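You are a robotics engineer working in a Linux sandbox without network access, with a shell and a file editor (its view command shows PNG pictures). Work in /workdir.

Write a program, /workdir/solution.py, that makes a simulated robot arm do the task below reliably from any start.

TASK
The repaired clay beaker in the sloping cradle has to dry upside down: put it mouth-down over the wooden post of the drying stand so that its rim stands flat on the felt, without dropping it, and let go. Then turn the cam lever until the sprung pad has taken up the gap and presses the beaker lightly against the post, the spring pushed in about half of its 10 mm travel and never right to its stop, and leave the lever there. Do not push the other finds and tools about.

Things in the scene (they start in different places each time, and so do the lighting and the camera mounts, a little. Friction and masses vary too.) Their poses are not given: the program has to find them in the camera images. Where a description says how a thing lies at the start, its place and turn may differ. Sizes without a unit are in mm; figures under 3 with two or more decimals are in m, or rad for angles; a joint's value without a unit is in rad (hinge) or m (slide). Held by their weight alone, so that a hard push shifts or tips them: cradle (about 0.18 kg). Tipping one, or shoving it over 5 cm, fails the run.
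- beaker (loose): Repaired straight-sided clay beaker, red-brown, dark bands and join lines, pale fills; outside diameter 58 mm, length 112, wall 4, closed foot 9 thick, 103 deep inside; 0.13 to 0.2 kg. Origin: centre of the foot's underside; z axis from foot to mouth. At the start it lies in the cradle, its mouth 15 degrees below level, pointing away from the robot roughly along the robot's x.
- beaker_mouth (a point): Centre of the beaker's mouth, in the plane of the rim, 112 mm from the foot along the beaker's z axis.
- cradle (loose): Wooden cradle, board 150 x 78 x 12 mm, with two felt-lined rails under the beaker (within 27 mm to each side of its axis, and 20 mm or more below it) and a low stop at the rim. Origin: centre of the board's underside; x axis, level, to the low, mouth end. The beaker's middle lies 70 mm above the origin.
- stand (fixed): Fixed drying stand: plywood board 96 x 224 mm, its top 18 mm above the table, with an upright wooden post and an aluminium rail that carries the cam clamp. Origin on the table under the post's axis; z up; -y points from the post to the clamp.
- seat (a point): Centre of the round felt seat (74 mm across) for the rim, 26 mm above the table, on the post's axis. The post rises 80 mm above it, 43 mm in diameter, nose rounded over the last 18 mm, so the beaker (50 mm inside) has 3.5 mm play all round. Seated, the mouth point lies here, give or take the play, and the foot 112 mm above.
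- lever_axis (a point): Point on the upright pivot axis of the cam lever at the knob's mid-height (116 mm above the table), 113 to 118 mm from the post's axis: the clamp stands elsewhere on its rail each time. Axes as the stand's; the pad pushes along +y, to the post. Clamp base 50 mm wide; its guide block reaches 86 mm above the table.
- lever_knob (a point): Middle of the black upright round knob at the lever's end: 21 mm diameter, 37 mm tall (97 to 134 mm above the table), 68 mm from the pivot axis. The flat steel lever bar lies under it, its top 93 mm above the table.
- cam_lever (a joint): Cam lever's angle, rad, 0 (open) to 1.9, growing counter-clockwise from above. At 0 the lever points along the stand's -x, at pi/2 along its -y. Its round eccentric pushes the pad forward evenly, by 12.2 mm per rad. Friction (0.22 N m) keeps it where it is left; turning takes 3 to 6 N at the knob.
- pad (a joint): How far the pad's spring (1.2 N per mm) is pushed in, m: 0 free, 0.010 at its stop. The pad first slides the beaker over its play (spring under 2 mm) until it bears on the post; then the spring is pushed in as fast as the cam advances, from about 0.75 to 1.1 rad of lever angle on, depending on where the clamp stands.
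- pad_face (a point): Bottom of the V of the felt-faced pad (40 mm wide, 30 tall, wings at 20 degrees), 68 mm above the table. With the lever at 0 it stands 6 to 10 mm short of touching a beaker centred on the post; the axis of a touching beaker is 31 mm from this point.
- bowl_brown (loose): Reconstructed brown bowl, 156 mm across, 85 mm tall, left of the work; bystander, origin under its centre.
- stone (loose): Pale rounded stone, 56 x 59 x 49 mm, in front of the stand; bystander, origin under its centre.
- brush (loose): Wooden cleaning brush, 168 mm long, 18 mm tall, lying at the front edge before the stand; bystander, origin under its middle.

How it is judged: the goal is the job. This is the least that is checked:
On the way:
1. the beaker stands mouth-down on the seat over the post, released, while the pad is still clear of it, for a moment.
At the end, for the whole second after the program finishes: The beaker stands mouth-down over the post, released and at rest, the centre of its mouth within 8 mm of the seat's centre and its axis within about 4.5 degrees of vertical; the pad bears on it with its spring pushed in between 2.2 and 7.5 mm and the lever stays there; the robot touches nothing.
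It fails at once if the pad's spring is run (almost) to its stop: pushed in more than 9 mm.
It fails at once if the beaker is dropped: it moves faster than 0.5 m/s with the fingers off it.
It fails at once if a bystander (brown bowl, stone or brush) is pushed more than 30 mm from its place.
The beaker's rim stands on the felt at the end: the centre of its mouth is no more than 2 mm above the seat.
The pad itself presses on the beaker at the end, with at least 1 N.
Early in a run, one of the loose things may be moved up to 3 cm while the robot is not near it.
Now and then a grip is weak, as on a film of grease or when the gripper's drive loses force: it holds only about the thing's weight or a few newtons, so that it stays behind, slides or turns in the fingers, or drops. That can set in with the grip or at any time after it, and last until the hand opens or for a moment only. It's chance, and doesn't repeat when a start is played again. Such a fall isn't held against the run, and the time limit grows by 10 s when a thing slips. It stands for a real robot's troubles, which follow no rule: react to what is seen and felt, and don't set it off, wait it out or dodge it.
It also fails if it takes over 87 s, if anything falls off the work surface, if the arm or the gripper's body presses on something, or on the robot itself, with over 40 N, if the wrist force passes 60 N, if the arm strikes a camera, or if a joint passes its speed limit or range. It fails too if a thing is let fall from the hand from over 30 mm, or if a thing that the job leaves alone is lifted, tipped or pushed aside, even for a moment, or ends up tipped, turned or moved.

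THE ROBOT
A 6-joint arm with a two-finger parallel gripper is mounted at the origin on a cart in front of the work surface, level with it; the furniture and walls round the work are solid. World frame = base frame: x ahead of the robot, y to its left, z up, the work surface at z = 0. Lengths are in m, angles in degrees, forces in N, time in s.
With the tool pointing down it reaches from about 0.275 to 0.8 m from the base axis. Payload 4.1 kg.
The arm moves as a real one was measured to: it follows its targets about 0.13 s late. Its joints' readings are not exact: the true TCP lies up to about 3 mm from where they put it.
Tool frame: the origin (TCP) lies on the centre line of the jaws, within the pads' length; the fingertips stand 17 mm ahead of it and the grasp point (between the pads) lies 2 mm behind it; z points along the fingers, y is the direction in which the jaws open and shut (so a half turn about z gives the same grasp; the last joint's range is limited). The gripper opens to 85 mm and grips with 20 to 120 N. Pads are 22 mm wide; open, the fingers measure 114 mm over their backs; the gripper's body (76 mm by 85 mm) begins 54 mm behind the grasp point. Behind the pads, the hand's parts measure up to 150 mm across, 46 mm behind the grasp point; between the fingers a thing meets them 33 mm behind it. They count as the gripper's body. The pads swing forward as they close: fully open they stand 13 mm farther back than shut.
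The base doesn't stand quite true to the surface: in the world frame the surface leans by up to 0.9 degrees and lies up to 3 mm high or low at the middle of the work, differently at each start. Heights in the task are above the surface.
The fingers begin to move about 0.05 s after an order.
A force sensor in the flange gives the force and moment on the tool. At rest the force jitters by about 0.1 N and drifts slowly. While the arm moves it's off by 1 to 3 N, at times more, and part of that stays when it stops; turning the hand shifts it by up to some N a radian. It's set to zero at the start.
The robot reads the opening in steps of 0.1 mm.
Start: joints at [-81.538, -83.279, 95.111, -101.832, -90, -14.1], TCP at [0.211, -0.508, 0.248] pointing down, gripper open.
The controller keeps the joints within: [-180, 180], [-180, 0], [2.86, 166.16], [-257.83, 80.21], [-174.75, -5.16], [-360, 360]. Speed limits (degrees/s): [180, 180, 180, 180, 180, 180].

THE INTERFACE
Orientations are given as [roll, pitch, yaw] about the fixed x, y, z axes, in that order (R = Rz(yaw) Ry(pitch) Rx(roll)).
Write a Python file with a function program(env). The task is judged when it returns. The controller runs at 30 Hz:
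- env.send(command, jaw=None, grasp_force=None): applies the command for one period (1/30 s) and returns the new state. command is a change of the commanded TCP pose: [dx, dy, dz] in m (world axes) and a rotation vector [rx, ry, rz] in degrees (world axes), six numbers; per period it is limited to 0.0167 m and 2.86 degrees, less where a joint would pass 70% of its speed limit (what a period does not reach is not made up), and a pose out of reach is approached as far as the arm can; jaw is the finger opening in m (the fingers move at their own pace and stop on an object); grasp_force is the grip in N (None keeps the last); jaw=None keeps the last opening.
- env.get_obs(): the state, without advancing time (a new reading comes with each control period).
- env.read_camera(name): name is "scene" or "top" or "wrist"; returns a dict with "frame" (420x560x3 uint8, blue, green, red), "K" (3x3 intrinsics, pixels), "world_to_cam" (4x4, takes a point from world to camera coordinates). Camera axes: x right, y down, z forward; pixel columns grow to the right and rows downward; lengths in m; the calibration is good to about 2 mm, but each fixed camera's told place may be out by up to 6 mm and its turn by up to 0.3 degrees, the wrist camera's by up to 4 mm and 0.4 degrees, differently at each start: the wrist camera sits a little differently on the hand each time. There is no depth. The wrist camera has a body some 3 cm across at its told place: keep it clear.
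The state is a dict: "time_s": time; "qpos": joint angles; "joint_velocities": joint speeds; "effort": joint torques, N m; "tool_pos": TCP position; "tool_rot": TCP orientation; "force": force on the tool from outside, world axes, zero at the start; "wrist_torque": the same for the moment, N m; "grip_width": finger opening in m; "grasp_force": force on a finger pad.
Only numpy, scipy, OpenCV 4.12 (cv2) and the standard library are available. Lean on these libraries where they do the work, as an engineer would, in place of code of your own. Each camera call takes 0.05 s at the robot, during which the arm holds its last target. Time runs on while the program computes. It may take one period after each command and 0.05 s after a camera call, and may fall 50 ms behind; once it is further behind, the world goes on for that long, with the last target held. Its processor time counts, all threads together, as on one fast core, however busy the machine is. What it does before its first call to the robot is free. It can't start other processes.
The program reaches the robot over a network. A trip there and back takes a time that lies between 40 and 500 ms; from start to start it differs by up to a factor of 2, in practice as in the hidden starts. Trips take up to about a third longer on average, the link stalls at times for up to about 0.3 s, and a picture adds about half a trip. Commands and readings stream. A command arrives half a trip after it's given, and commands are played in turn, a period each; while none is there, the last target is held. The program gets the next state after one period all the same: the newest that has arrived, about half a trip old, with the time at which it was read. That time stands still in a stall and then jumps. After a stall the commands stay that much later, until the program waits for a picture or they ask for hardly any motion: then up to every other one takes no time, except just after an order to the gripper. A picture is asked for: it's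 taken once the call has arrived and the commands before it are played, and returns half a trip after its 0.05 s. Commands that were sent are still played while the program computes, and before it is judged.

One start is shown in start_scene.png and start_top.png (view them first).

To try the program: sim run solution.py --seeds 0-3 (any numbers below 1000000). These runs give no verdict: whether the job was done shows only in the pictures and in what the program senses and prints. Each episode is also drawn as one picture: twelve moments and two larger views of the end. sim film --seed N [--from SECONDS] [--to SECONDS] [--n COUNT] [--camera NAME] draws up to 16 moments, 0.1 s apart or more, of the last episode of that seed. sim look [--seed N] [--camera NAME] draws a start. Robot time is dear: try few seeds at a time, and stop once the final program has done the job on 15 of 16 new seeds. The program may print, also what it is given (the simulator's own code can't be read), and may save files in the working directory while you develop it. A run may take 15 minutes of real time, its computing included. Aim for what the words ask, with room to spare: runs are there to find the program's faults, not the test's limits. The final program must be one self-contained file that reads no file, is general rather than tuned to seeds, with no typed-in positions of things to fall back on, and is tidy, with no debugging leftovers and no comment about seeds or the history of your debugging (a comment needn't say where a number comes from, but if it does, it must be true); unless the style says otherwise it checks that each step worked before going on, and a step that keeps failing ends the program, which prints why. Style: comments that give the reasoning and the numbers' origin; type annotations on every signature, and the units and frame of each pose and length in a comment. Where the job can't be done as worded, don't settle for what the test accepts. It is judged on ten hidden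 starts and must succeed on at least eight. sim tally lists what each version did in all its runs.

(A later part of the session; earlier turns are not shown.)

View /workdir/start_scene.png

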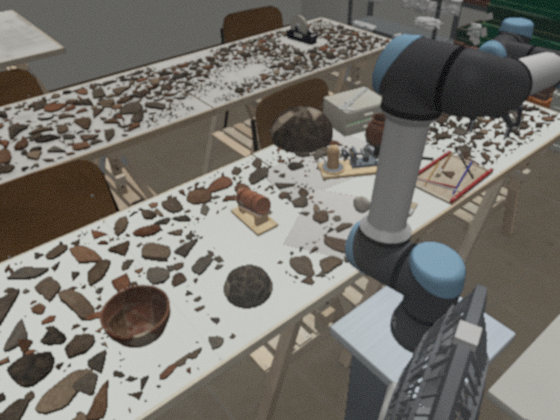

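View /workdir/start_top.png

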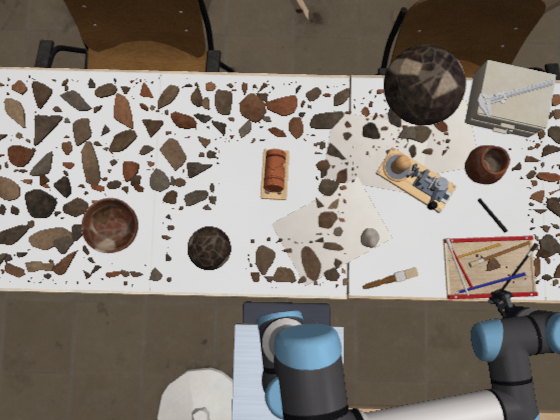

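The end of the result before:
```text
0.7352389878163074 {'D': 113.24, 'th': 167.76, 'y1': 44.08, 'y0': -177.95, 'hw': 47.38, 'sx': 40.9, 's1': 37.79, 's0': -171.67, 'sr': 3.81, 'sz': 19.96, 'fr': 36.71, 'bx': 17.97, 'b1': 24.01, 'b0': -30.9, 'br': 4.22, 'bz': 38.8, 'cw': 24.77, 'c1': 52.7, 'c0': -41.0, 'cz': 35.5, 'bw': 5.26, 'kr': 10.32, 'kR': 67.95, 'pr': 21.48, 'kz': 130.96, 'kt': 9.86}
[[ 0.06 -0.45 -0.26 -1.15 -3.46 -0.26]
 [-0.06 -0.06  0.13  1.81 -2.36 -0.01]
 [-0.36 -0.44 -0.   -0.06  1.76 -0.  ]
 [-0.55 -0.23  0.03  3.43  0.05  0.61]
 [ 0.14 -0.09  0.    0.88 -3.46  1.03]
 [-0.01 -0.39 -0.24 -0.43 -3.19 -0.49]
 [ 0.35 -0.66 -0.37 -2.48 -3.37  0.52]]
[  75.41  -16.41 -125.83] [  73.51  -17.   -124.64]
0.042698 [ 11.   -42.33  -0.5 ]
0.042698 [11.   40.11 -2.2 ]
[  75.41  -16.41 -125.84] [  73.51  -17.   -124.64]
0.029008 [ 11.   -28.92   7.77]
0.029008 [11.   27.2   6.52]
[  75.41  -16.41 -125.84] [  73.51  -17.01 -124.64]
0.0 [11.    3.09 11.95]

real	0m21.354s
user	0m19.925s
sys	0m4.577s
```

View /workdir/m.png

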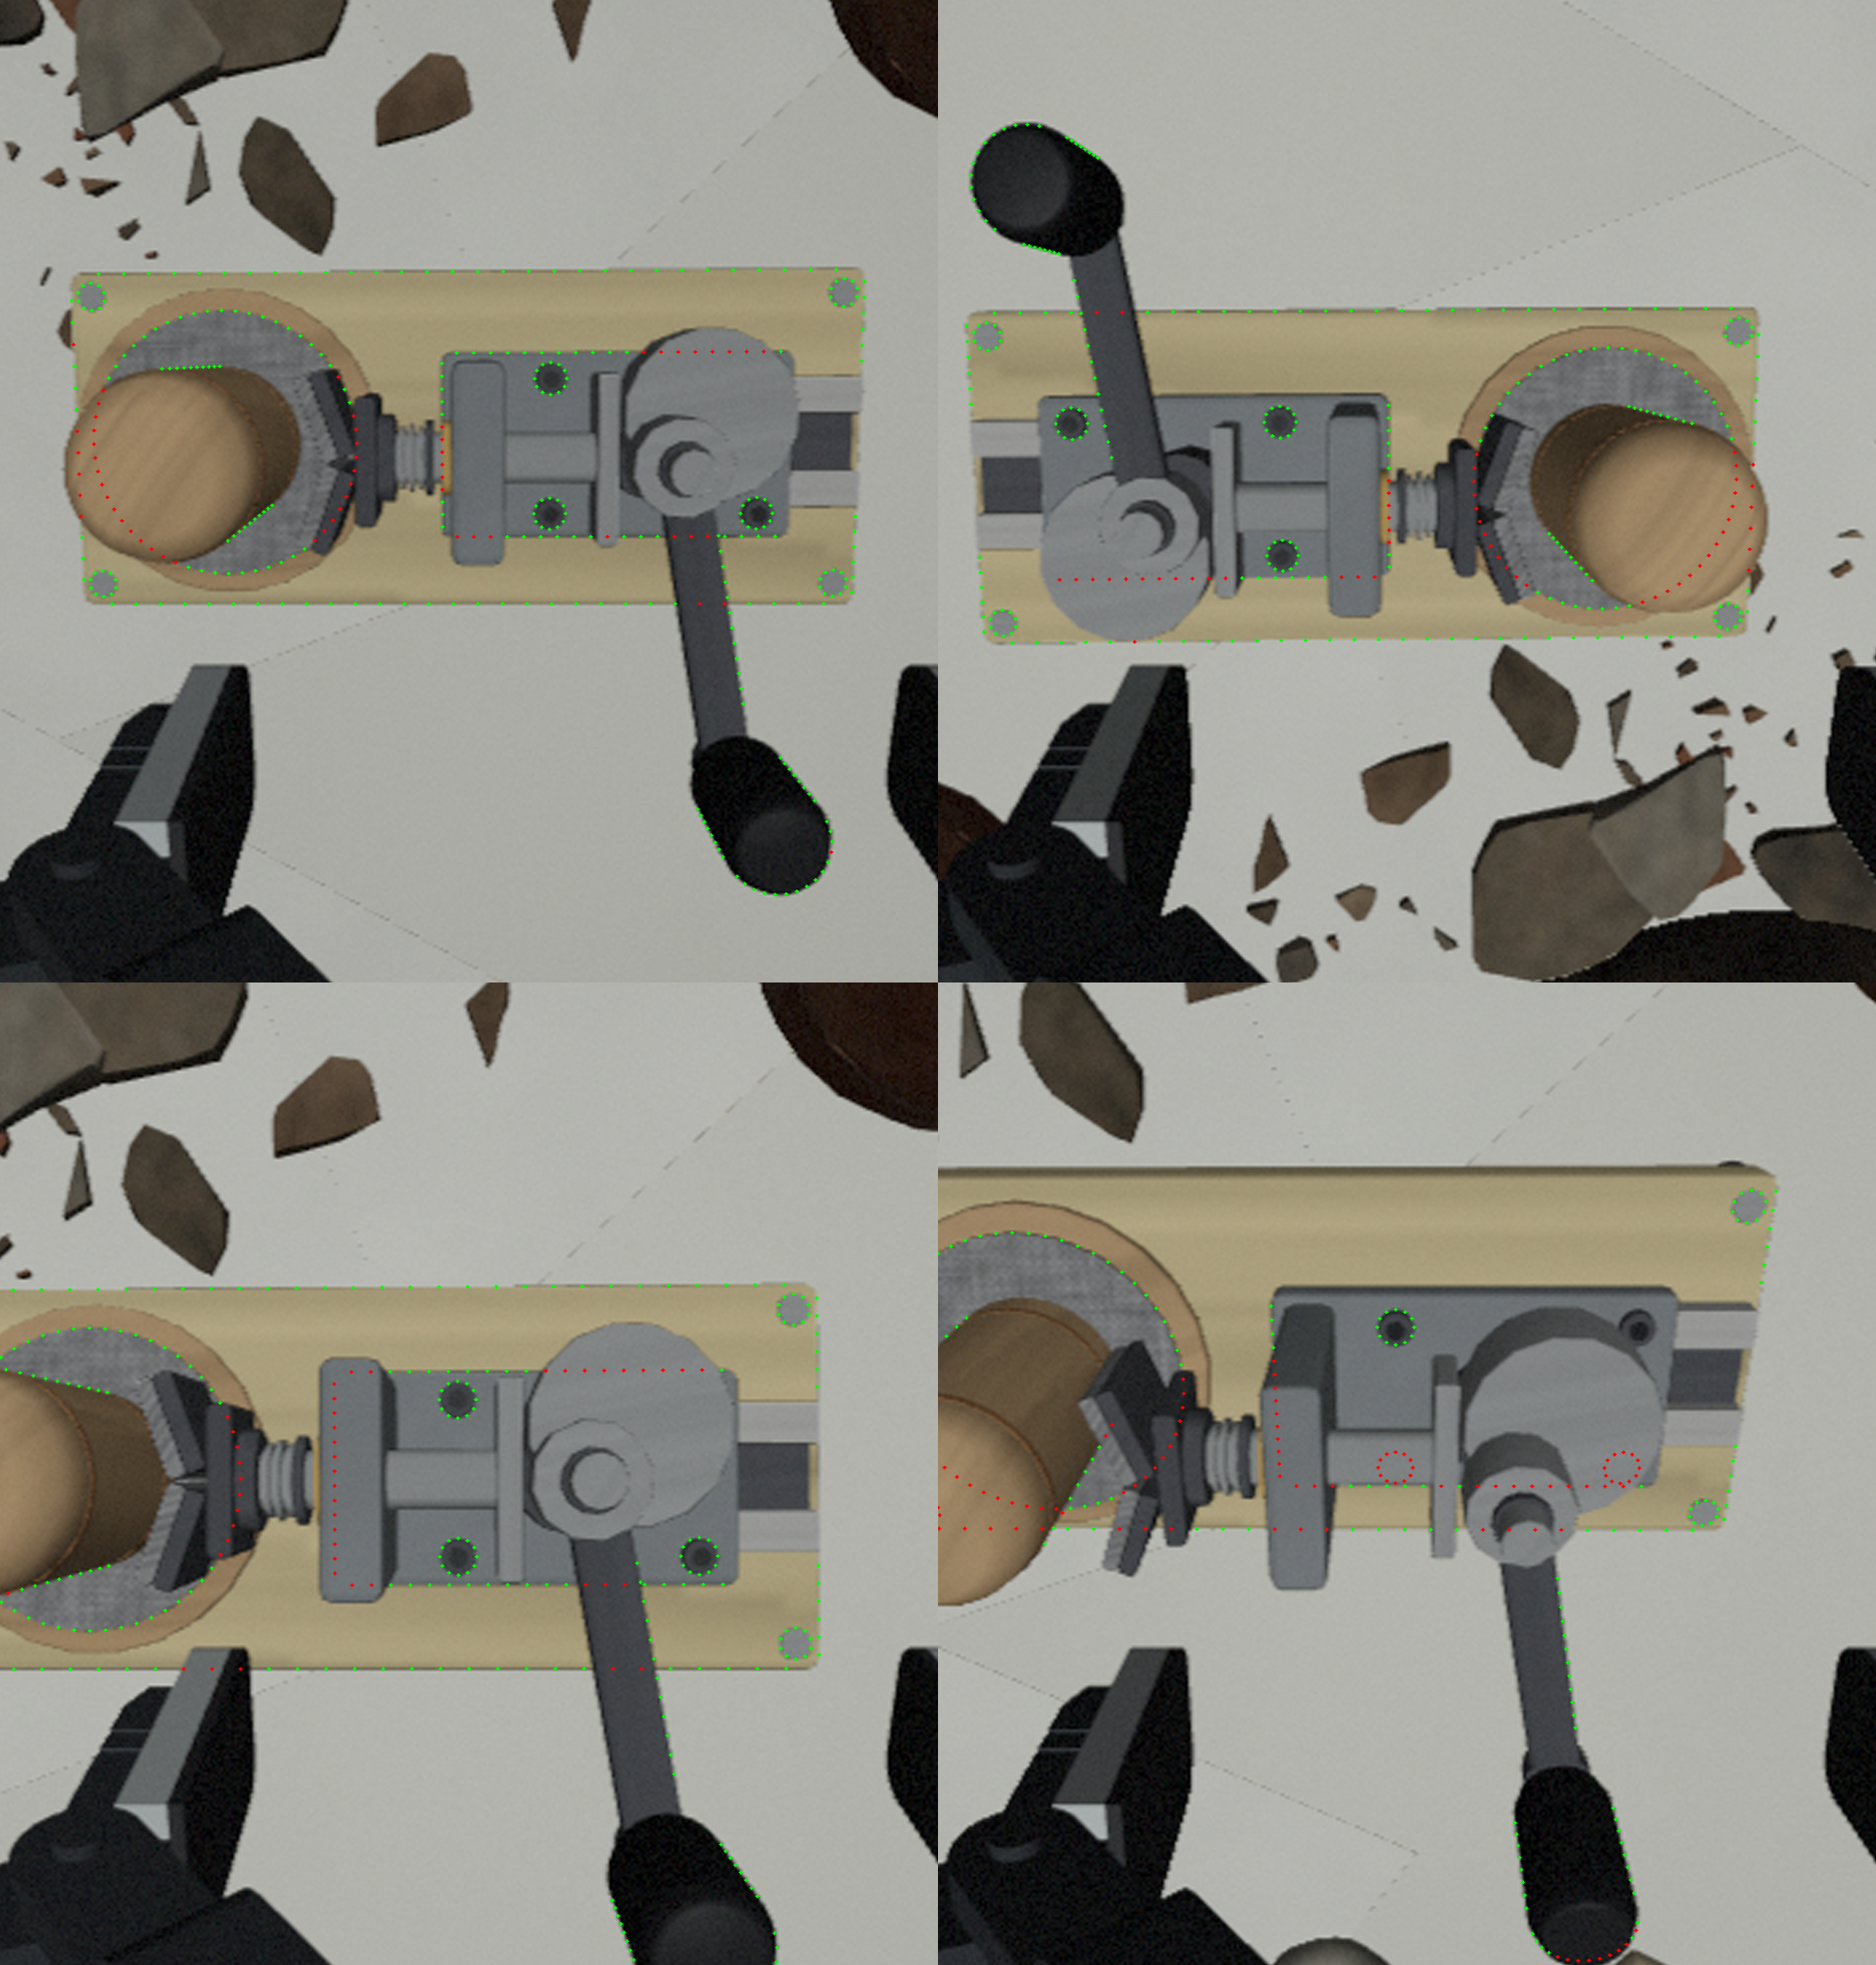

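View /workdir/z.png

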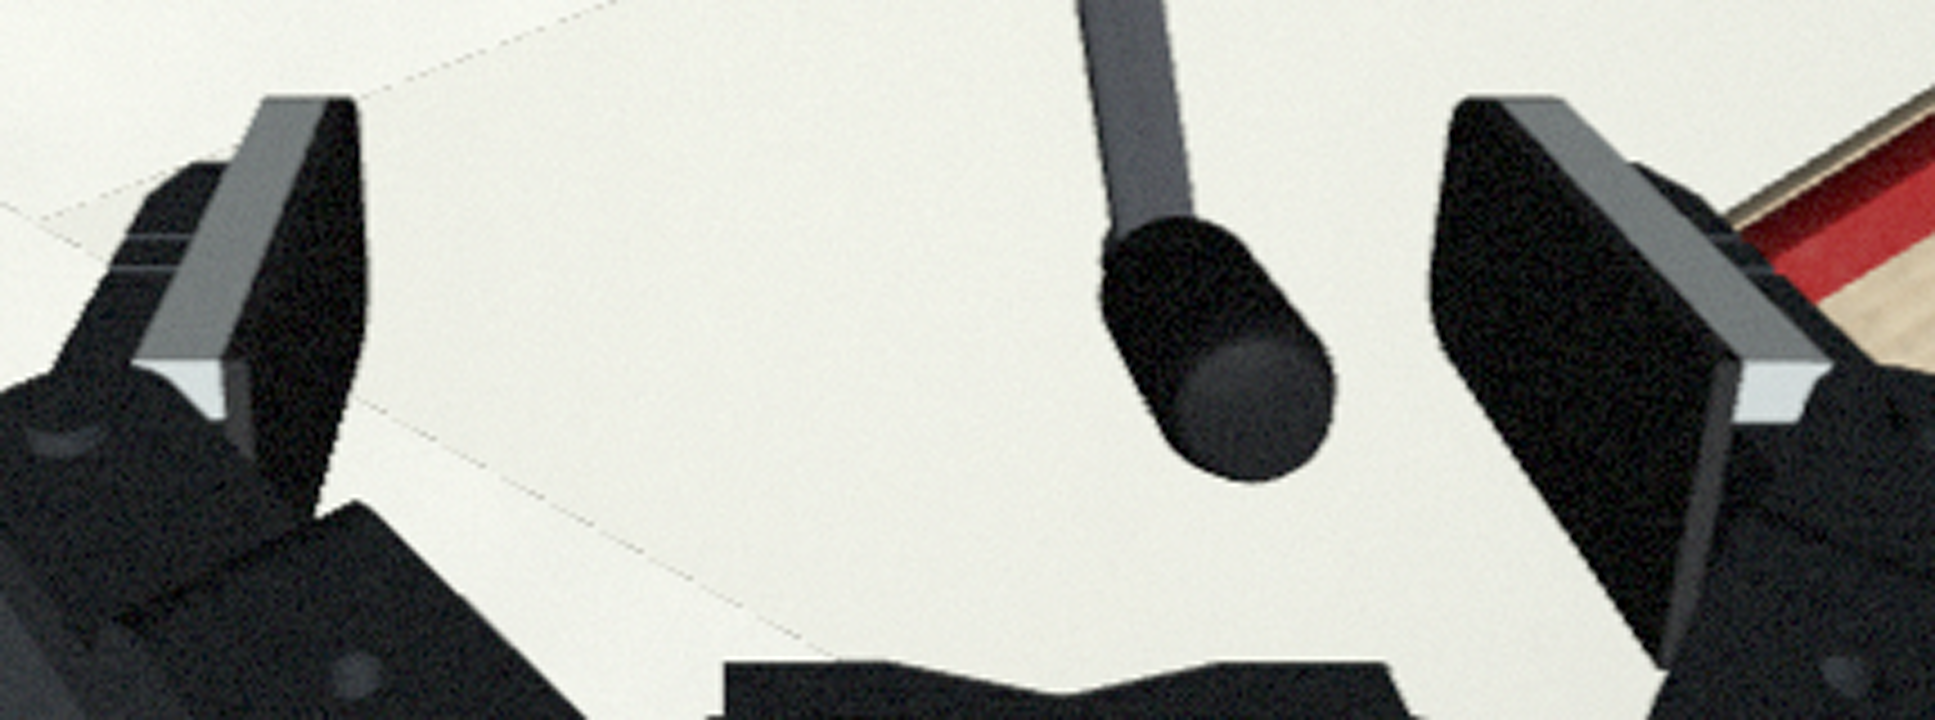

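```bash
cd /workdir; cat > solution.py <<'E'
"""Put the beaker mouth-down over the post and set the cam clamp.

Conventions: lengths in m, angles in rad, forces in N. A pose is a 4x4 matrix; `a_in_b` takes points
from frame a to frame b, and a pose or point without such a name is in the world frame.
"""
from collections import deque
from dataclasses import dataclass
from typing import Any, Callable, Optional, Sequence

import cv2
import numpy as np
from scipy.optimize import least_squares
from scipy.spatial.transform import Rotation

Array = np.ndarray
X, Y, Z = np.eye(3)
RATE = 30

BEAKER_R, BEAKER_L = 0.029, 0.112
SEAT_Z, POST_TOP, POST_R = 0.026, 0.106, 0.0215
KNOB_ARM, KNOB_R = 0.068, 0.0105
CAM_RISE = 0.0122
PLAY = 0.0035
PIVOT_TO_GAP = 0.1072
SPRING_AIM = 0.005
OPEN = 0.085
GRIP_FORCE = 40.0
SLANT = np.radians(45)
GRIP_DEPTH = 0.017
GRIP_AHEAD = 0.002


class Failure(Exception):
    """A step did not work; the message says why."""


# ---------------------------------------------------------------- geometry

def unit(v: Array) -> Array:
    return v / np.linalg.norm(v, axis=-1, keepdims=True)


def rot(vector: Array) -> Array:
    return cv2.Rodrigues(np.asarray(vector, float))[0]


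def pose(position: Array, rotation: Array = np.eye(3)) -> Array:
    matrix = np.eye(4)
    matrix[:3, :3], matrix[:3, 3] = rotation, position
    return matrix


def frame(origin: Array, z_axis: Array, towards_x: Array) -> Array:
    y_axis = unit(np.cross(z_axis, towards_x))
    return pose(origin, np.column_stack([np.cross(y_axis, z_axis), y_axis, z_axis]))


def apply(transform: Array, points: Array) -> Array:
    return points @ transform[:3, :3].T + transform[:3, 3]


def inv(transform: Array) -> Array:
    return np.linalg.inv(transform)


def angle_between(a: Array, b: Array) -> float:
    return float(np.arccos(np.clip(unit(a) @ unit(b), -1, 1)))


# ---------------------------------------------------------------- pictures

WARM, DARK, RED = 0, 1, 2
CHANNEL_MIX = np.array([[-2, 0, 2], [-1 / 3, -1 / 3, -1 / 3], [0, -1.8, 1.2]], np.float32)


class View:
    def __init__(self, picture: Array, intrinsics: Array, camera: Array, tool: Array) -> None:
        pixels = picture[::4, ::4].reshape(-1, 3).astype(np.float32)
        brightness = pixels.sum(axis=1)
        low, high = np.percentile(brightness, [80, 97])
        image = picture / np.median(pixels[(brightness >= low) & (brightness <= high)], axis=0)
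        image = cv2.GaussianBlur(image, (0, 0), 0.7)
        self.channels = cv2.split(cv2.transform(image, CHANNEL_MIX))
        blue, green, red = cv2.split(image)
        self.clay = np.clip(((red - green) / (red + 0.15) - 0.17) / 0.12, 0, 1) * np.clip((red - 0.3) / 0.15, 0, 1)
        self.wood = (np.clip(((green - blue) / (green + 0.15) - 0.08) / 0.1, 0, 1)
                     * np.clip((green - 0.45) / 0.15, 0, 1) * (1 - self.clay))
        self.intrinsics, self.camera, self.tool = intrinsics, camera, tool
        self.picture = picture

    @property
    def eye(self) -> Array:
        return self.camera[:3, 3]

    def project(self, points: Array) -> Array:
        rays = (points - self.eye) @ (self.camera[:3, :3] @ self.intrinsics.T)
        return rays[..., :2] / rays[..., 2:]

    def sample(self, image: Array, points: Array) -> Array:
        return cv2.remap(image, self.project(points).astype(np.float32), None, cv2.INTER_LINEAR)


def edges(points: Array, tangent: Array, outward: Array, channel: int, visible: Any = True) -> Array:
    rows = np.empty((len(points), 11))
    rows[:, :3], rows[:, 3:6], rows[:, 6:9], rows[:, 9], rows[:, 10] = points, tangent, outward, channel, visible
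    return rows


def line(start: Array, end: Array, outward: Array, channel: int, count: int, visible: bool = True) -> Array:
    return edges(np.linspace(start, end, count), unit(end - start), outward, channel, visible)


def circle(centre: Array, radius: float, channel: int, count: int, sense: int = 1) -> Array:
    angles = np.arange(count) * 2 * np.pi / count
    radial = np.column_stack([np.cos(angles), np.sin(angles), np.zeros(count)])
    return edges(centre + radius * radial, np.cross(Z, radial), sense * radial, channel)


def flanks(base: Array, radius: float, height: float, eye: Array, channel: int, count: int) -> Array:
    offset = eye[:2] - base[:2]
    bearing, half = np.arctan2(offset[1], offset[0]), np.arccos(min(1.0, radius / np.hypot(*offset)))
    normals = [np.array([np.cos(a), np.sin(a), 0]) for a in (bearing - half, bearing + half)]
    return np.vstack([line(base + radius * n, base + radius * n + height * Z, n, channel, count, half > 0.5)
                      for n in normals])


def end_outline(centre: Array, radius: float, facing: int, eye: Array, channel: int, count: int) -> Array:
    rim = circle(centre, radius, channel, count)
    side = ((eye - rim[:, :3]) * rim[:, 6:9]).sum(axis=1)
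    cap = facing * (eye[2] - centre[2])
    rim[:, 10] = side * np.sign(cap) < -0.01
    rim[:, 6:9] += facing * Z
    rim[:, 6:9] = rim[:, 6:9]
    return rim


def moved(transform: Array, rows: Array) -> Array:
    turn = transform[:3, :3].T
    return np.hstack([apply(transform, rows[:, :3]), rows[:, 3:6] @ turn, rows[:, 6:9] @ turn, rows[:, 9:]])


def search_edges(view: View, rows: Array, reach: float) -> tuple[Array, Array, Array, Array]:
    points = rows[:, :3]
    pixels = view.project(points)
    normals = unit(view.project(points + 1e-4 * rows[:, 3:6]) - pixels)[:, ::-1] * [1, -1]
    normals *= np.sign(((view.project(points + 1e-4 * rows[:, 6:9]) - pixels) * normals).sum(axis=1))[:, None]
    steps = np.arange(-reach - 1, reach + 1.01, 0.5)
    grid = (pixels[:, None] + steps[:, None] * normals[:, None]).astype(np.float32)
    index = np.arange(len(rows))
    profiles = np.array([cv2.remap(channel, grid, None, cv2.INTER_LINEAR, borderMode=cv2.BORDER_REPLICATE)
                         for channel in view.channels])[rows[:, 9].astype(int), index]
    fall, steps = profiles[:, :-2] - profiles[:, 2:], steps[1:-1]
    peaks = np.where((fall[:, 1:-1] >= fall[:, :-2]) & (fall[:, 1:-1] >= fall[:, 2:]), fall[:, 1:-1], 0)
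    best = np.argmax(peaks * np.exp(-0.5 * (steps[1:-1] / reach) ** 2), axis=1)
    before, peak, after = (fall[index, best + k] for k in range(3))
    offsets = steps[best + 1] + 0.25 * (before - after) / np.minimum(before - 2 * peak + after, -1e-6)
    in_view = (rows[:, 10] > 0) & ((pixels > 3) & (pixels < np.array(view.clay.shape[::-1]) - 4)).all(axis=1)
    return pixels + offsets[:, None] * normals, normals, in_view & (peaks[index, best] > 0.035), in_view


def fit_edges(view: View, model: Callable[[Array], Array], spread: Sequence[float],
              reaches: Sequence[float]) -> tuple[Array, float]:
    spread = np.asarray(spread, float)
    guess = np.zeros(len(spread))
    for reach in reaches:
        rows = model(guess * spread)
        targets, normals, found, in_view = search_edges(view, rows, reach)

        def misses(points: Array) -> Array:
            return ((view.project(points[:, :3]) - targets) * normals).sum(axis=1)[found]

        base, start, scale = misses(rows), guess, max(0.4, reach / 5)
        slope = np.column_stack([(misses(model((guess + step) * spread)) - base) / 0.01
                                 for step in 0.01 * np.eye(len(spread))])

        def cost(trial: Array) -> Array:
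            miss = (base + slope @ (trial - start)) / scale
            return np.concatenate([np.sign(miss) * np.sqrt(np.log1p(miss ** 2)), trial])

        guess = least_squares(cost, start, method="lm", max_nfev=150).x
    agreeing = np.count_nonzero(np.abs(base + slope @ (guess - start)) < 1.0)
    return guess * spread, agreeing / max(20, np.count_nonzero(in_view))


def match_plan(view: View, image: Array, centre: Array, half_size: Sequence[float], step: float,
               shape: Callable[[Array, Array], tuple[Array, Array]], radius: float,
               yaws: Array) -> tuple[Array, float]:
    count = int(radius / step)
    xs, ys = (np.arange(-int(h / step) - count, int(h / step) + count + 1) * step for h in half_size)
    grid = centre + xs[:, None, None] * X + ys[None, :, None] * Y
    plan = view.sample(image, grid)
    x, y = np.mgrid[-count:count + 1, -count:count + 1] * step
    best, best_score = np.eye(4), -np.inf
    for yaw in yaws:
        inside, around = shape(np.cos(yaw) * x + np.sin(yaw) * y, np.cos(yaw) * y - np.sin(yaw) * x)
        outside = around & ~inside
        template = (inside / inside.sum() - outside / outside.sum()).astype(np.float32)
        _, score, _, (column, row) = cv2.minMaxLoc(cv2.matchTemplate(plan, template, cv2.TM_CCORR))
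        if score > best_score:
            best, best_score = pose(grid[row + count, column + count], rot(yaw * Z)), score
    return best, best_score


# ---------------------------------------------------------------- the stand

@dataclass
class Stand:
    pose: Array
    pivot: float = 0.1155
    lever: float = 0.0

    def lever_pose(self, angle: float) -> Array:
        return self.pose @ pose(-self.pivot * Y, rot(angle * Z))

    @property
    def contact_angle(self) -> float:
        return (self.pivot - PIVOT_TO_GAP + PLAY) / CAM_RISE

    @property
    def spring(self) -> float:
        return (self.lever - self.contact_angle) * CAM_RISE


BOARD_MIDDLE = np.array([0, -0.067, 0.018])


def board_shape(x: Array, y: Array) -> tuple[Array, Array]:
    board = (abs(x) < 0.048) & (abs(y) < 0.112)
    from_post = np.hypot(x, y + BOARD_MIDDLE[1])
    covered = ((abs(x) < 0.025) & (y < 0.037)) | ((from_post > POST_R) & (from_post < 0.037))
    return board & ~covered, (abs(x) < 0.06) & (abs(y) < 0.124)


def rim_line(start: Sequence[float], end: Sequence[float], height: float, outward: Array, count: int) -> Array:
    return line(np.array([*start, height]), np.array([*end, height]), outward, WARM, count)


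BOARD_RIM = np.vstack(
    [rim_line((s * 0.0474, -0.170), (s * 0.0474, 0.036), 0.018, s * X, 30) for s in (-1, 1)]
    + [rim_line((s * 0.044, -0.178), (s * 0.022, -0.178), 0.018, -Y, 6) for s in (-1, 1)]
    + [rim_line((-0.04, 0.0441), (0.04, 0.0441), 0.018, Y, 14)])
BOARD_MARKS = np.vstack(
    [circle(np.array([x, y, 0.020]), 0.0038, WARM, 10, -1) for x in (-0.0409, 0.0409) for y in (0.0378, -0.1717)]
    + [circle(SEAT_Z * Z, 0.0367, WARM, 60, -1)])
CLAMP_BOLTS = np.vstack([circle(np.array([x, y, 0.0388]), 0.0042, DARK, 12)
                         for x, y in ((0.018, 0.024), (-0.018, 0.024), (-0.018, -0.031))])


def stand_edges(stand: Stand, eye: Array, parts: str) -> Array:
    local = apply(inv(stand.pose), eye)
    rim = BOARD_RIM.copy()
    rim[:, 10] = ((local - rim[:, :3]) * rim[:, 6:9]).sum(axis=1) < 0
    rows = [rim, BOARD_MARKS]
    if "post" in parts:
        rows.append(flanks(0.028 * Z, POST_R, 0.058, local, WARM, 10))
    if "clamp" in parts:
        rows.append(moved(pose(-stand.pivot * Y), CLAMP_BOLTS))
    return moved(stand.pose, np.vstack(rows))


def lever_edges(stand: Stand, angle: float, eye: Array) -> Array:
    lever = stand.lever_pose(angle)
    local = apply(inv(lever), eye)
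    bar = [line(np.array([-0.016, s * 0.0053, 0.093]), np.array([-0.054, s * 0.0053, 0.093]), s * Y, DARK, 12,
                s * local[1] < 0.0053) for s in (-1, 1)]
    knob = [flanks(-KNOB_ARM * X + 0.104 * Z, 0.0103, 0.022, local, DARK, 8),
            end_outline(-KNOB_ARM * X + 0.131 * Z, 0.0099, 1, local, DARK, 30)]
    return moved(lever, np.vstack(bar + knob))


def spot_stand(view: View, centre: Array, half_size: Sequence[float], step: float, yaws: Array) -> Stand:
    board, score = match_plan(view, view.wood, centre, half_size, step, board_shape, 0.14, yaws)
    print("spot stand", score)
    if score < 0.2:
        raise Failure("the drying stand is not to be seen")
    return Stand(board @ pose(-BOARD_MIDDLE))


def fit_stand(view: View, start: Stand, spread: Sequence[float], reaches: Sequence[float],
              parts: str) -> tuple[Stand, float]:
    def adjusted(change: Array) -> Stand:
        return Stand(start.pose @ pose(change[:3], rot(change[3:6])), start.pivot + change[6], start.lever)

    change, support = fit_edges(view, lambda c: stand_edges(adjusted(c), view.eye, parts), spread, reaches)
    return adjusted(change), support


def measure_lever(view: View, stand: Stand) -> tuple[float, float]:
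    angles = np.arange(-0.1, 2.0, 0.02)
    strips = np.array([[[-r, side, 0.093] for r in np.linspace(0.02, 0.055, 8)] for side in (0, -0.009, 0.009)])
    darkness = np.array([view.sample(view.channels[DARK], apply(stand.lever_pose(a), strips)) for a in angles])
    rough = angles[np.argmax((darkness[:, 0] - darkness[:, 1:].max(axis=1)).mean(axis=1))]
    change, support = fit_edges(view, lambda c: lever_edges(stand, rough + c[0], view.eye), [0.1], [8, 3, 2])
    return rough + change[0], support


# ---------------------------------------------------------------- the beaker

def beaker_edges(beaker: Array, eye: Array, held: bool) -> Array:
    local = apply(inv(beaker), eye)
    first = 0.040 if held else 0.004
    rows = [flanks(first * Z, BEAKER_R, BEAKER_L - 0.004 - first, local, RED, 30),
            end_outline((BEAKER_L - 0.0005) * Z, BEAKER_R - 0.0005, 1, local, RED, 60)]
    if not held:
        rows.append(end_outline(0.0005 * Z, BEAKER_R - 0.0005, -1, local, RED, 60))
    return moved(beaker, np.vstack(rows))


def fit_beaker(view: View, start: Array, spread: Sequence[float], reaches: Sequence[float],
               held: bool = False) -> tuple[Array, float]:
    hinge = (GRIP_DEPTH if held else BEAKER_L / 2) * Z

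    def adjusted(change: Array) -> Array:
        return start @ pose(hinge + change[:3], rot([change[3], change[4], 0])) @ pose(-hinge)

    change, support = fit_edges(view, lambda c: beaker_edges(adjusted(c), view.eye, held), spread, reaches)
    return adjusted(change), support


def beaker_shape(x: Array, y: Array) -> tuple[Array, Array]:
    return (abs(x) < 0.058) & (abs(y) < BEAKER_R), (abs(x) < 0.07) & (abs(y) < 0.041)


def spot_cradled_beaker(view: View, centre: Array, half_size: Sequence[float], step: float,
                        yaws: Array) -> Array:
    found, score = match_plan(view, view.clay, centre, half_size, step, beaker_shape, 0.084, yaws)
    print("spot beaker", score)
    if score < 0.35:
        raise Failure("the beaker is not to be seen in its cradle")
    axis = found[:3, :3] @ rot(np.radians(15) * Y) @ X
    return frame(found[:3, 3] - BEAKER_L / 2 * axis, axis, Z)


def middle(beaker: Array) -> Array:
    return apply(beaker, BEAKER_L / 2 * Z)


# ---------------------------------------------------------------- the arm

def finger_edges(width: float) -> Array:
    tip, rows = 0.004, []
    for side in (-1, 1):
        y = side * width / 2
        rows += [line(np.array([-0.008, y, tip]), np.array([0.008, y, tip]), Z, DARK, 10),
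                 line(np.array([-0.011, y, tip - 0.004]), np.array([-0.011, y, tip - 0.02]), -X, DARK, 10),
                 line(np.array([0.011, y + side * 0.002, tip]), np.array([0.011, y + side * 0.006, tip]), Z, DARK, 5)]
    return np.vstack(rows)


class Arm:
    def __init__(self, env: Any) -> None:
        self.env = env
        self.state = env.get_obs()
        self.target = self.tool
        self.forces: deque = deque([self.state["force"]], maxlen=9)
        self.told_mount = inv(np.asarray(env.read_camera("wrist")["world_to_cam"]) @ self.tool)
        self.mount = self.told_mount

    @property
    def tool(self) -> Array:
        return pose(self.state["tool_pos"], Rotation.from_euler("xyz", self.state["tool_rot"], degrees=True).as_matrix())

    @property
    def width(self) -> float:
        return float(self.state["grip_width"])

    def force(self, samples: int = 3) -> Array:
        return np.median(list(self.forces)[-samples:], axis=0)

    def step(self, target: Array, jaw: Optional[float] = None, grip: Optional[float] = None) -> None:
        turn = Rotation.from_matrix(target[:3, :3] @ self.target[:3, :3].T).as_rotvec(degrees=True)
        self.state = self.env.send(np.concatenate([target[:3, 3] - self.target[:3, 3], turn]), jaw, grip)
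        self.target = target
        self.forces.append(self.state["force"])

    def hold(self, seconds: float) -> None:
        for _ in range(round(seconds * RATE)):
            self.step(self.target)

    def settle(self) -> None:
        for _ in range(RATE):
            self.step(self.target)
            if np.abs(self.tool - self.target)[:3, 3].max() < 2e-4 and np.abs(self.state["joint_velocities"]).max() < 1:
                return

    def move(self, *goals: Array, speed: float = 0.25, spin: float = 1.1,
             stop: Optional[Callable[[], bool]] = None) -> bool:
        for target in path([self.target, *goals], speed, spin):
            self.step(target)
            if stop is not None and stop():
                return False
        return True

    def set_jaws(self, width: float, grip: Optional[float] = None) -> None:
        self.step(self.target, width, grip)
        start, recent = self.width, deque(maxlen=5)
        for _ in range(2 * RATE):
            stamp = self.state["time_s"]
            self.step(self.target)
            if self.state["time_s"] > stamp:
                recent.append(self.width)
            stopped = len(recent) == 5 and np.ptp(recent) < 3e-4 and abs(self.width - start) > 0.002
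            if stopped or abs(self.width - width) < 7e-4:
                return

    def look(self, name: str = "wrist") -> View:
        self.settle()
        shot = self.env.read_camera(name)
        camera, tool = inv(np.asarray(shot["world_to_cam"])), self.tool
        if name == "wrist":
            tool = camera @ inv(self.told_mount)
            camera = tool @ self.mount
        return View(shot["frame"], np.asarray(shot["K"]), camera, tool)

    def calibrate(self, view: View) -> None:
        fingers = finger_edges(self.width)
        change, support = fit_edges(view, lambda c: moved(view.tool @ pose(c[:3], rot(c[3:])), fingers),
                                    [0.003] * 3 + [0.002] * 3, [14, 6, 2, 2])
        print("mount", change * 1000, support)
        if support > 0.6:
            self.mount = inv(pose(change[:3], rot(change[3:]))) @ self.mount
            view.camera = view.tool @ self.mount


def path(poses: Sequence[Array], speed: float, spin: float) -> list[Array]:
    turns = [Rotation.from_matrix(b[:3, :3] @ a[:3, :3].T).as_rotvec() for a, b in zip(poses, poses[1:])]
    shifts = [b[:3, 3] - a[:3, 3] for a, b in zip(poses, poses[1:])]
    periods = [max(np.linalg.norm(s) / speed, np.linalg.norm(t) / spin, 0.05) * RATE for s, t in zip(shifts, turns)]
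    marks = np.concatenate([[0], np.cumsum(periods)])
    progress = np.interp(np.arange(np.ceil(marks[-1]) + 1), marks, np.arange(len(marks)))
    legs = np.clip(progress[:, None] - np.arange(len(turns)), 0, 1)
    window = np.hanning(int(np.clip(marks[-1], 6, 16)))
    legs = np.pad(legs, ((len(window) - 2,) * 2, (0, 0)), mode="edge")
    legs = np.column_stack([np.convolve(leg, window / window.sum(), "valid") for leg in legs.T])
    targets = []
    for shares in legs:
        rotation = poses[0][:3, :3]
        for share, turn in zip(shares, turns):
            rotation = rot(share * turn) @ rotation
        targets.append(pose(poses[0][:3, 3] + shares @ shifts, rotation))
    return targets


# ---------------------------------------------------------------- the job

TOOL_DOWN = rot(np.pi * X)
GRASP_IN_BEAKER = (pose(GRIP_DEPTH * Z, rot(-SLANT * Y)) @ pose(-GRIP_AHEAD * Z))


class Job:
    def __init__(self, env: Any) -> None:
        self.arm = Arm(env)

    def survey_pose(self) -> Array:
        camera_in_stand = np.array([0.0, -0.075, 0.33])
        rotation = rot(-0.1 * Y) @ TOOL_DOWN
        return self.stand.pose @ pose(camera_in_stand - rotation @ self.arm.mount[:3, 3], rotation)

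    def survey(self) -> Array:
        arm = self.arm
        top = arm.look("top")
        self.stand = spot_stand(top, np.array([0.5, 0, 0.018]), (0.25, 0.55), 0.004, np.radians(np.arange(0, 360, 5)))
        beaker = spot_cradled_beaker(top, np.array([0.5, 0, 0.07]), (0.25, 0.55), 0.004, np.radians(np.arange(-75, 76, 5)))
        arm.move(self.survey_pose())
        view = arm.look()
        arm.calibrate(view)
        yaw = np.arctan2(self.stand.pose[1, 0], self.stand.pose[0, 0])
        rough = spot_stand(view, apply(self.stand.pose, BOARD_MIDDLE), (0.03, 0.03), 0.002, yaw + np.radians(np.arange(-8, 9, 2)))
        rough, _ = fit_stand(view, rough, [0.005, 0.005, 0.004, 0.008, 0.008, 0.03, 0.002], [10, 5], "")
        self.stand, support = fit_stand(view, rough, [0.002, 0.002, 0.003, 0.005, 0.005, 0.01, 0.003], [5, 3, 2], "post clamp")
        self.stand.lever, s2 = measure_lever(view, self.stand)
        print("stand", self.stand.pose[:3, 3], self.stand.pose[:3, 2], support, "D", self.stand.pivot, "lever", self.stand.lever, s2)
        return beaker

    def pick(self, beaker: Array) -> Array:
        arm = self.arm
        above = beaker @ GRASP_IN_BEAKER @ pose(np.array([-0.01, 0, -0.12]))
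        arm.move(pose(0.03 * Z) @ arm.target, above)
        view = arm.look()
        yaw = np.arctan2(beaker[1, 2], beaker[0, 2])
        beaker = spot_cradled_beaker(view, middle(beaker), (0.05, 0.05), 0.002, yaw + np.radians(np.arange(-30, 31, 3)))
        beaker, support = fit_beaker(view, beaker, [0.002, 0.005, 0.005, 0.05, 0.01], [12, 6, 3, 2])
        print("beaker", middle(beaker), beaker[:3, 2], support)
        arm.move(beaker @ GRASP_IN_BEAKER @ pose(-0.05 * Z))
        view = arm.look()
        beaker, support = fit_beaker(view, beaker, [0.002, 0.003, 0.003, 0.03, 0.01], [8, 3, 2])
        print("beaker", middle(beaker), beaker[:3, 2], support)
        tare = arm.force(9)
        arm.move(beaker @ GRASP_IN_BEAKER, speed=0.08)
        arm.settle()
        print("at grasp", arm.force() - tare)
        arm.set_jaws(0.04, GRIP_FORCE)
        print("closed", arm.width, arm.state["grasp_force"], arm.force() - tare)
        held = inv(GRASP_IN_BEAKER)
        held = self.in_hand(arm.look(), held)
        arm.move(pose(0.03 * Z) @ arm.target, speed=0.1)
        held = self.in_hand(arm.look(), held)
        print("lifted", arm.width, arm.force() - tare)
        return held

    def in_hand(self, view: View, held: Array) -> Array:
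        beaker, support = fit_beaker(view, view.tool @ held, [0.002, 0.001, 0.003, 0.01, 0.03], [10, 4, 2, 2], True)
        new = inv(view.tool) @ beaker
        d = GRASP_IN_BEAKER @ new
        print("held", apply(d, GRIP_DEPTH * Z) * 1000, apply(d, BEAKER_L * Z) * 1000, np.degrees(d[:2, 2]), support)
        return new

    def over_post(self, stand: Stand, held: Array, height: float) -> Array:
        return stand.pose @ frame((height + BEAKER_L) * Z, -Z, Y) @ inv(held)

    def place(self, held: Array) -> None:
        arm = self.arm
        hover = self.over_post(self.stand, held, POST_TOP + 0.015)
        arm.move(pose(0.08 * Z) @ arm.target, pose(0.015 * Z) @ hover, hover)
        for _ in range(2):
            view = arm.look()
            held = self.in_hand(view, held)
            stand, support = fit_stand(view, self.stand, [0.002, 0.002, 0.002, 0.002, 0.002, 0.004, 1e-5], [8, 4, 2], "post")
            print("stand again", (inv(self.stand.pose) @ stand.pose)[:3, 3] * 1000, support, arm.state["qpos"])
            arm.move(self.over_post(stand, held, POST_TOP + 0.005), speed=0.06)
        arm.settle()
        arm.hold(0.3)
        tare = arm.force(9)
        def pressed() -> bool:
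            return np.linalg.norm(arm.force() - tare) > 6
        ok = arm.move(self.over_post(stand, held, SEAT_Z + 0.006), speed=0.04, stop=pressed)
        arm.settle()
        print("down", ok, arm.force() - tare)
        tare = arm.force(9)
        arm.move(self.over_post(stand, held, SEAT_Z - 0.004), speed=0.004, stop=pressed)
        arm.settle()
        print("touch", apply(inv(stand.pose) @ arm.tool @ held, BEAKER_L * Z) * 1000, arm.force() - tare)
        arm.set_jaws(OPEN)
        back = arm.target @ pose(-0.06 * Z)
        arm.move(back, pose(0.05 * Z) @ back, self.survey_pose())

    def inspect(self) -> None:
        view = self.arm.look()
        stand, support = fit_stand(view, self.stand, [0.001, 0.001, 0.001, 0.002, 0.002, 0.003, 0.001], [4, 2], "clamp")
        self.stand.lever, s2 = measure_lever(view, stand)
        beaker, s3 = fit_beaker(view, stand.pose @ frame((SEAT_Z + BEAKER_L) * Z, -Z, Y), [0.003, 0.003, 0.003, 0.02, 0.02], [10, 4, 2])
        b = inv(stand.pose) @ beaker
        print("inspect", (inv(self.stand.pose) @ stand.pose)[:3, 3] * 1000, support, stand.pivot, "lever", self.stand.lever, s2, "spring", self.stand.spring,
              "beaker", b[:3, 3] * 1000, b[:3, 2], s3)

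    def turn_lever(self) -> None:
        arm, stand = self.arm, self.stand
        def at_knob(angle: float, lift: float = 0.0) -> Array:
            return stand.lever_pose(angle) @ pose(-KNOB_ARM * X + (0.120 + lift) * Z, TOOL_DOWN)
        goal = stand.contact_angle + SPRING_AIM / CAM_RISE
        cage = 0.025
        slack = (cage / 2 - KNOB_R) / KNOB_ARM
        arm.step(arm.target, 0.05)
        arm.move(at_knob(stand.lever, 0.05), at_knob(stand.lever), speed=0.12)
        arm.set_jaws(cage)
        arm.move(*[at_knob(a) for a in np.linspace(stand.lever, goal + slack, 15)[1:]], speed=0.035)
        arm.settle()
        arm.move(at_knob(goal), speed=0.035)
        arm.set_jaws(0.05)
        arm.move(at_knob(goal, 0.06), speed=0.12)
        arm.step(arm.target, OPEN)
        arm.move(self.survey_pose())


def program(env: Any) -> None:
    np.set_printoptions(precision=4, suppress=True, linewidth=160)
    job = Job(env)
    beaker = job.survey()
    held = job.pick(beaker)
    job.place(held)
    job.inspect()
    job.turn_lever()
    job.inspect()
E
cat > rec.py <<'E'

import pickle as _pk
_program = program
_fit = fit_edges
_fits = []
def fit_edges(view, model, spread, reaches):
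    c, s = _fit(view, model, spread, reaches)
    rows = model(c); q, n, ok, seen = search_edges(view, rows, 2); uv = view.project(rows[:, :3])
    _fits.append((len(_E.shots) - 1, uv[seen], (ok & (np.linalg.norm(uv - q, axis=1) < 1))[seen]))
    return c, s
class _Env:
    def __init__(s, env): s.env = env; s.log = []; s.shots = []; s.jaw = None
    def get_obs(s): return s.env.get_obs()
    def send(s, c, jaw=None, grasp_force=None):
        if 'hook' in globals(): c, jaw = hook(s, c, jaw)
        if jaw is not None: s.jaw = jaw
        o = s.env.send(c, jaw, grasp_force); s.log.append((o, np.array(c), s.jaw)); return o
    def read_camera(s, n):
        c = s.env.read_camera(n); s.shots.append((n, c, s.env.get_obs())); return c
def program(env):
    global _E
    _E = _Env(env)
    try: _program(_E)
    finally:
        if 'after' in globals(): after(_E)
        tag = '%04x' % (int(_E.shots[0][1]['frame'].sum()) % 65536)
        print('TAG', tag); _pk.dump((_E.shots, _E.log, _fits), open('d/r_%s.pkl' % tag, 'wb'))
E
cat > show.py <<'E'
import sys,pickle,cv2,numpy as np
sh,log,fits=pickle.load(open('d/r_%s.pkl'%sys.argv[1],'rb'))
idx=[int(a) for a in sys.argv[2:]] or range(2,len(sh));k=1.15 if len(idx)>4 else 1.75;cols=3 if len(idx)>4 else 2;o=[]
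for i in idx:
    im=cv2.resize(sh[i][1]['frame'],None,fx=k,fy=k,interpolation=cv2.INTER_CUBIC)
    for j,uv,ok in fits:
        if j==i%len(sh):
            for p,g in zip(uv,ok): cv2.circle(im,tuple(np.round(((p+.5)*k-.5)*16).astype(int)),14,(0,255,0) if g else (255,0,255),-1,cv2.LINE_AA,4)
    cv2.putText(im,'%d t=%.1f'%(i,sh[i][2]['time_s']),(5,20),0,.6,(0,255,255),2);o.append(im)
while len(o)%cols:o.append(o[0]*0)
cv2.imwrite('m.png',np.vstack([np.hstack(o[i:i+cols]) for i in range(0,len(o),cols)]))
E
cat > dev.sh <<'E'
#!/bin/bash
cat solution.py rec.py $2 > dev.py; sim run dev.py --seeds $1
E
chmod +x dev.sh; ./dev.sh 1
```

```text
seed 1: ran (34.96 s, 0.5 s of it while the program computed)
  peaks (forces smoothed over 0.04 s; joint_speed as a share of its limit): {'wrist_N': 11.22, 'joint_speed': 0.4}
  printed:
    spot stand 0.5114991664886475
    spot beaker 0.7968740463256836
    mount [-0.8251 -1.5571 -1.5546  0.8963 -0.0301 -0.7592] 0.8
    spot stand 0.5103585720062256
    stand [ 0.5783 -0.2591 -0.0029] [0.0133 0.0008 0.9999] 0.871900826446281 D 0.11581419862166839 lever 0.06230496638111818 1.0
    spot beaker 0.670914888381958
    beaker [0.5601 0.1074 0.0669] [ 0.9645  0.0402 -0.2612] 0.9661016949152542
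    beaker [0.5595 0.1073 0.0678] [ 0.9651  0.0422 -0.2583] 0.9067796610169492
    at grasp [-0.0783 -0.5076  1.0717]
    closed 0.057423999999999996 42.27209161967039 [0.6818 0.5114 2.9582]
    held [-0.2981  0.1387 17.9526] [ -0.677    0.3147 112.9516] [-0.2285  0.1061] 0.9294117647058824
    held [-0.594   0.1415 17.9448] [ -1.1485   0.3977 112.9428] [-0.3344  0.1545] 0.9058823529411765
    lifted 0.057423999999999996 [-0.2257 -0.0668 -1.8308]
    held [-0.0756  0.1593 17.7396] [ -0.3626   0.2339 112.7391] [-0.1731  0.045 ] 0.9058823529411765
    stand again [ 0.6367 -1.712   0.6685] 0.4396551724137931 [ -20.8327  -56.8913   69.5951  -81.0579 -130.7011  -59.6731]
    held [-0.1497  0.1525 17.7441] [ -0.3691   0.2487 112.7438] [-0.1323  0.058 ] 0.9058823529411765
    stand again [ 0.6986 -1.7543  0.668 ] 0.45 [ -20.9998  -56.5798   70.5591  -82.2942 -130.8867  -59.6758]
    down True [-0.4122 -0.3561  0.6118]
    touch [ 0.2011 -0.3356 26.5901] [-4.3084 -0.4193 12.135 ]
    inspect [0.1696 0.0301 0.4558] 0.6711711711711712 0.11597905404014265 lever 0.0604510596780688 1.0 spring -0.011376695693595947 beaker [ -0.0162  -1.385  136.7799] [ 0.0003  0.002  -1.    ] 0.9385964912280702
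    inspect [0.0482 0.0445 0.1869] 0.6306306306306306 0.11586397212230964 lever 1.3996548401081046 0.9302325581395349 spring 0.004961590427650491 beaker [ -0.0057   3.6266 136.6258] [-0.0003 -0.006  -1.    ] 0.8706896551724138
    TAG ea70
seed 1 drawn, picture: /workdir/pics/film_3_1.png
1 run
```

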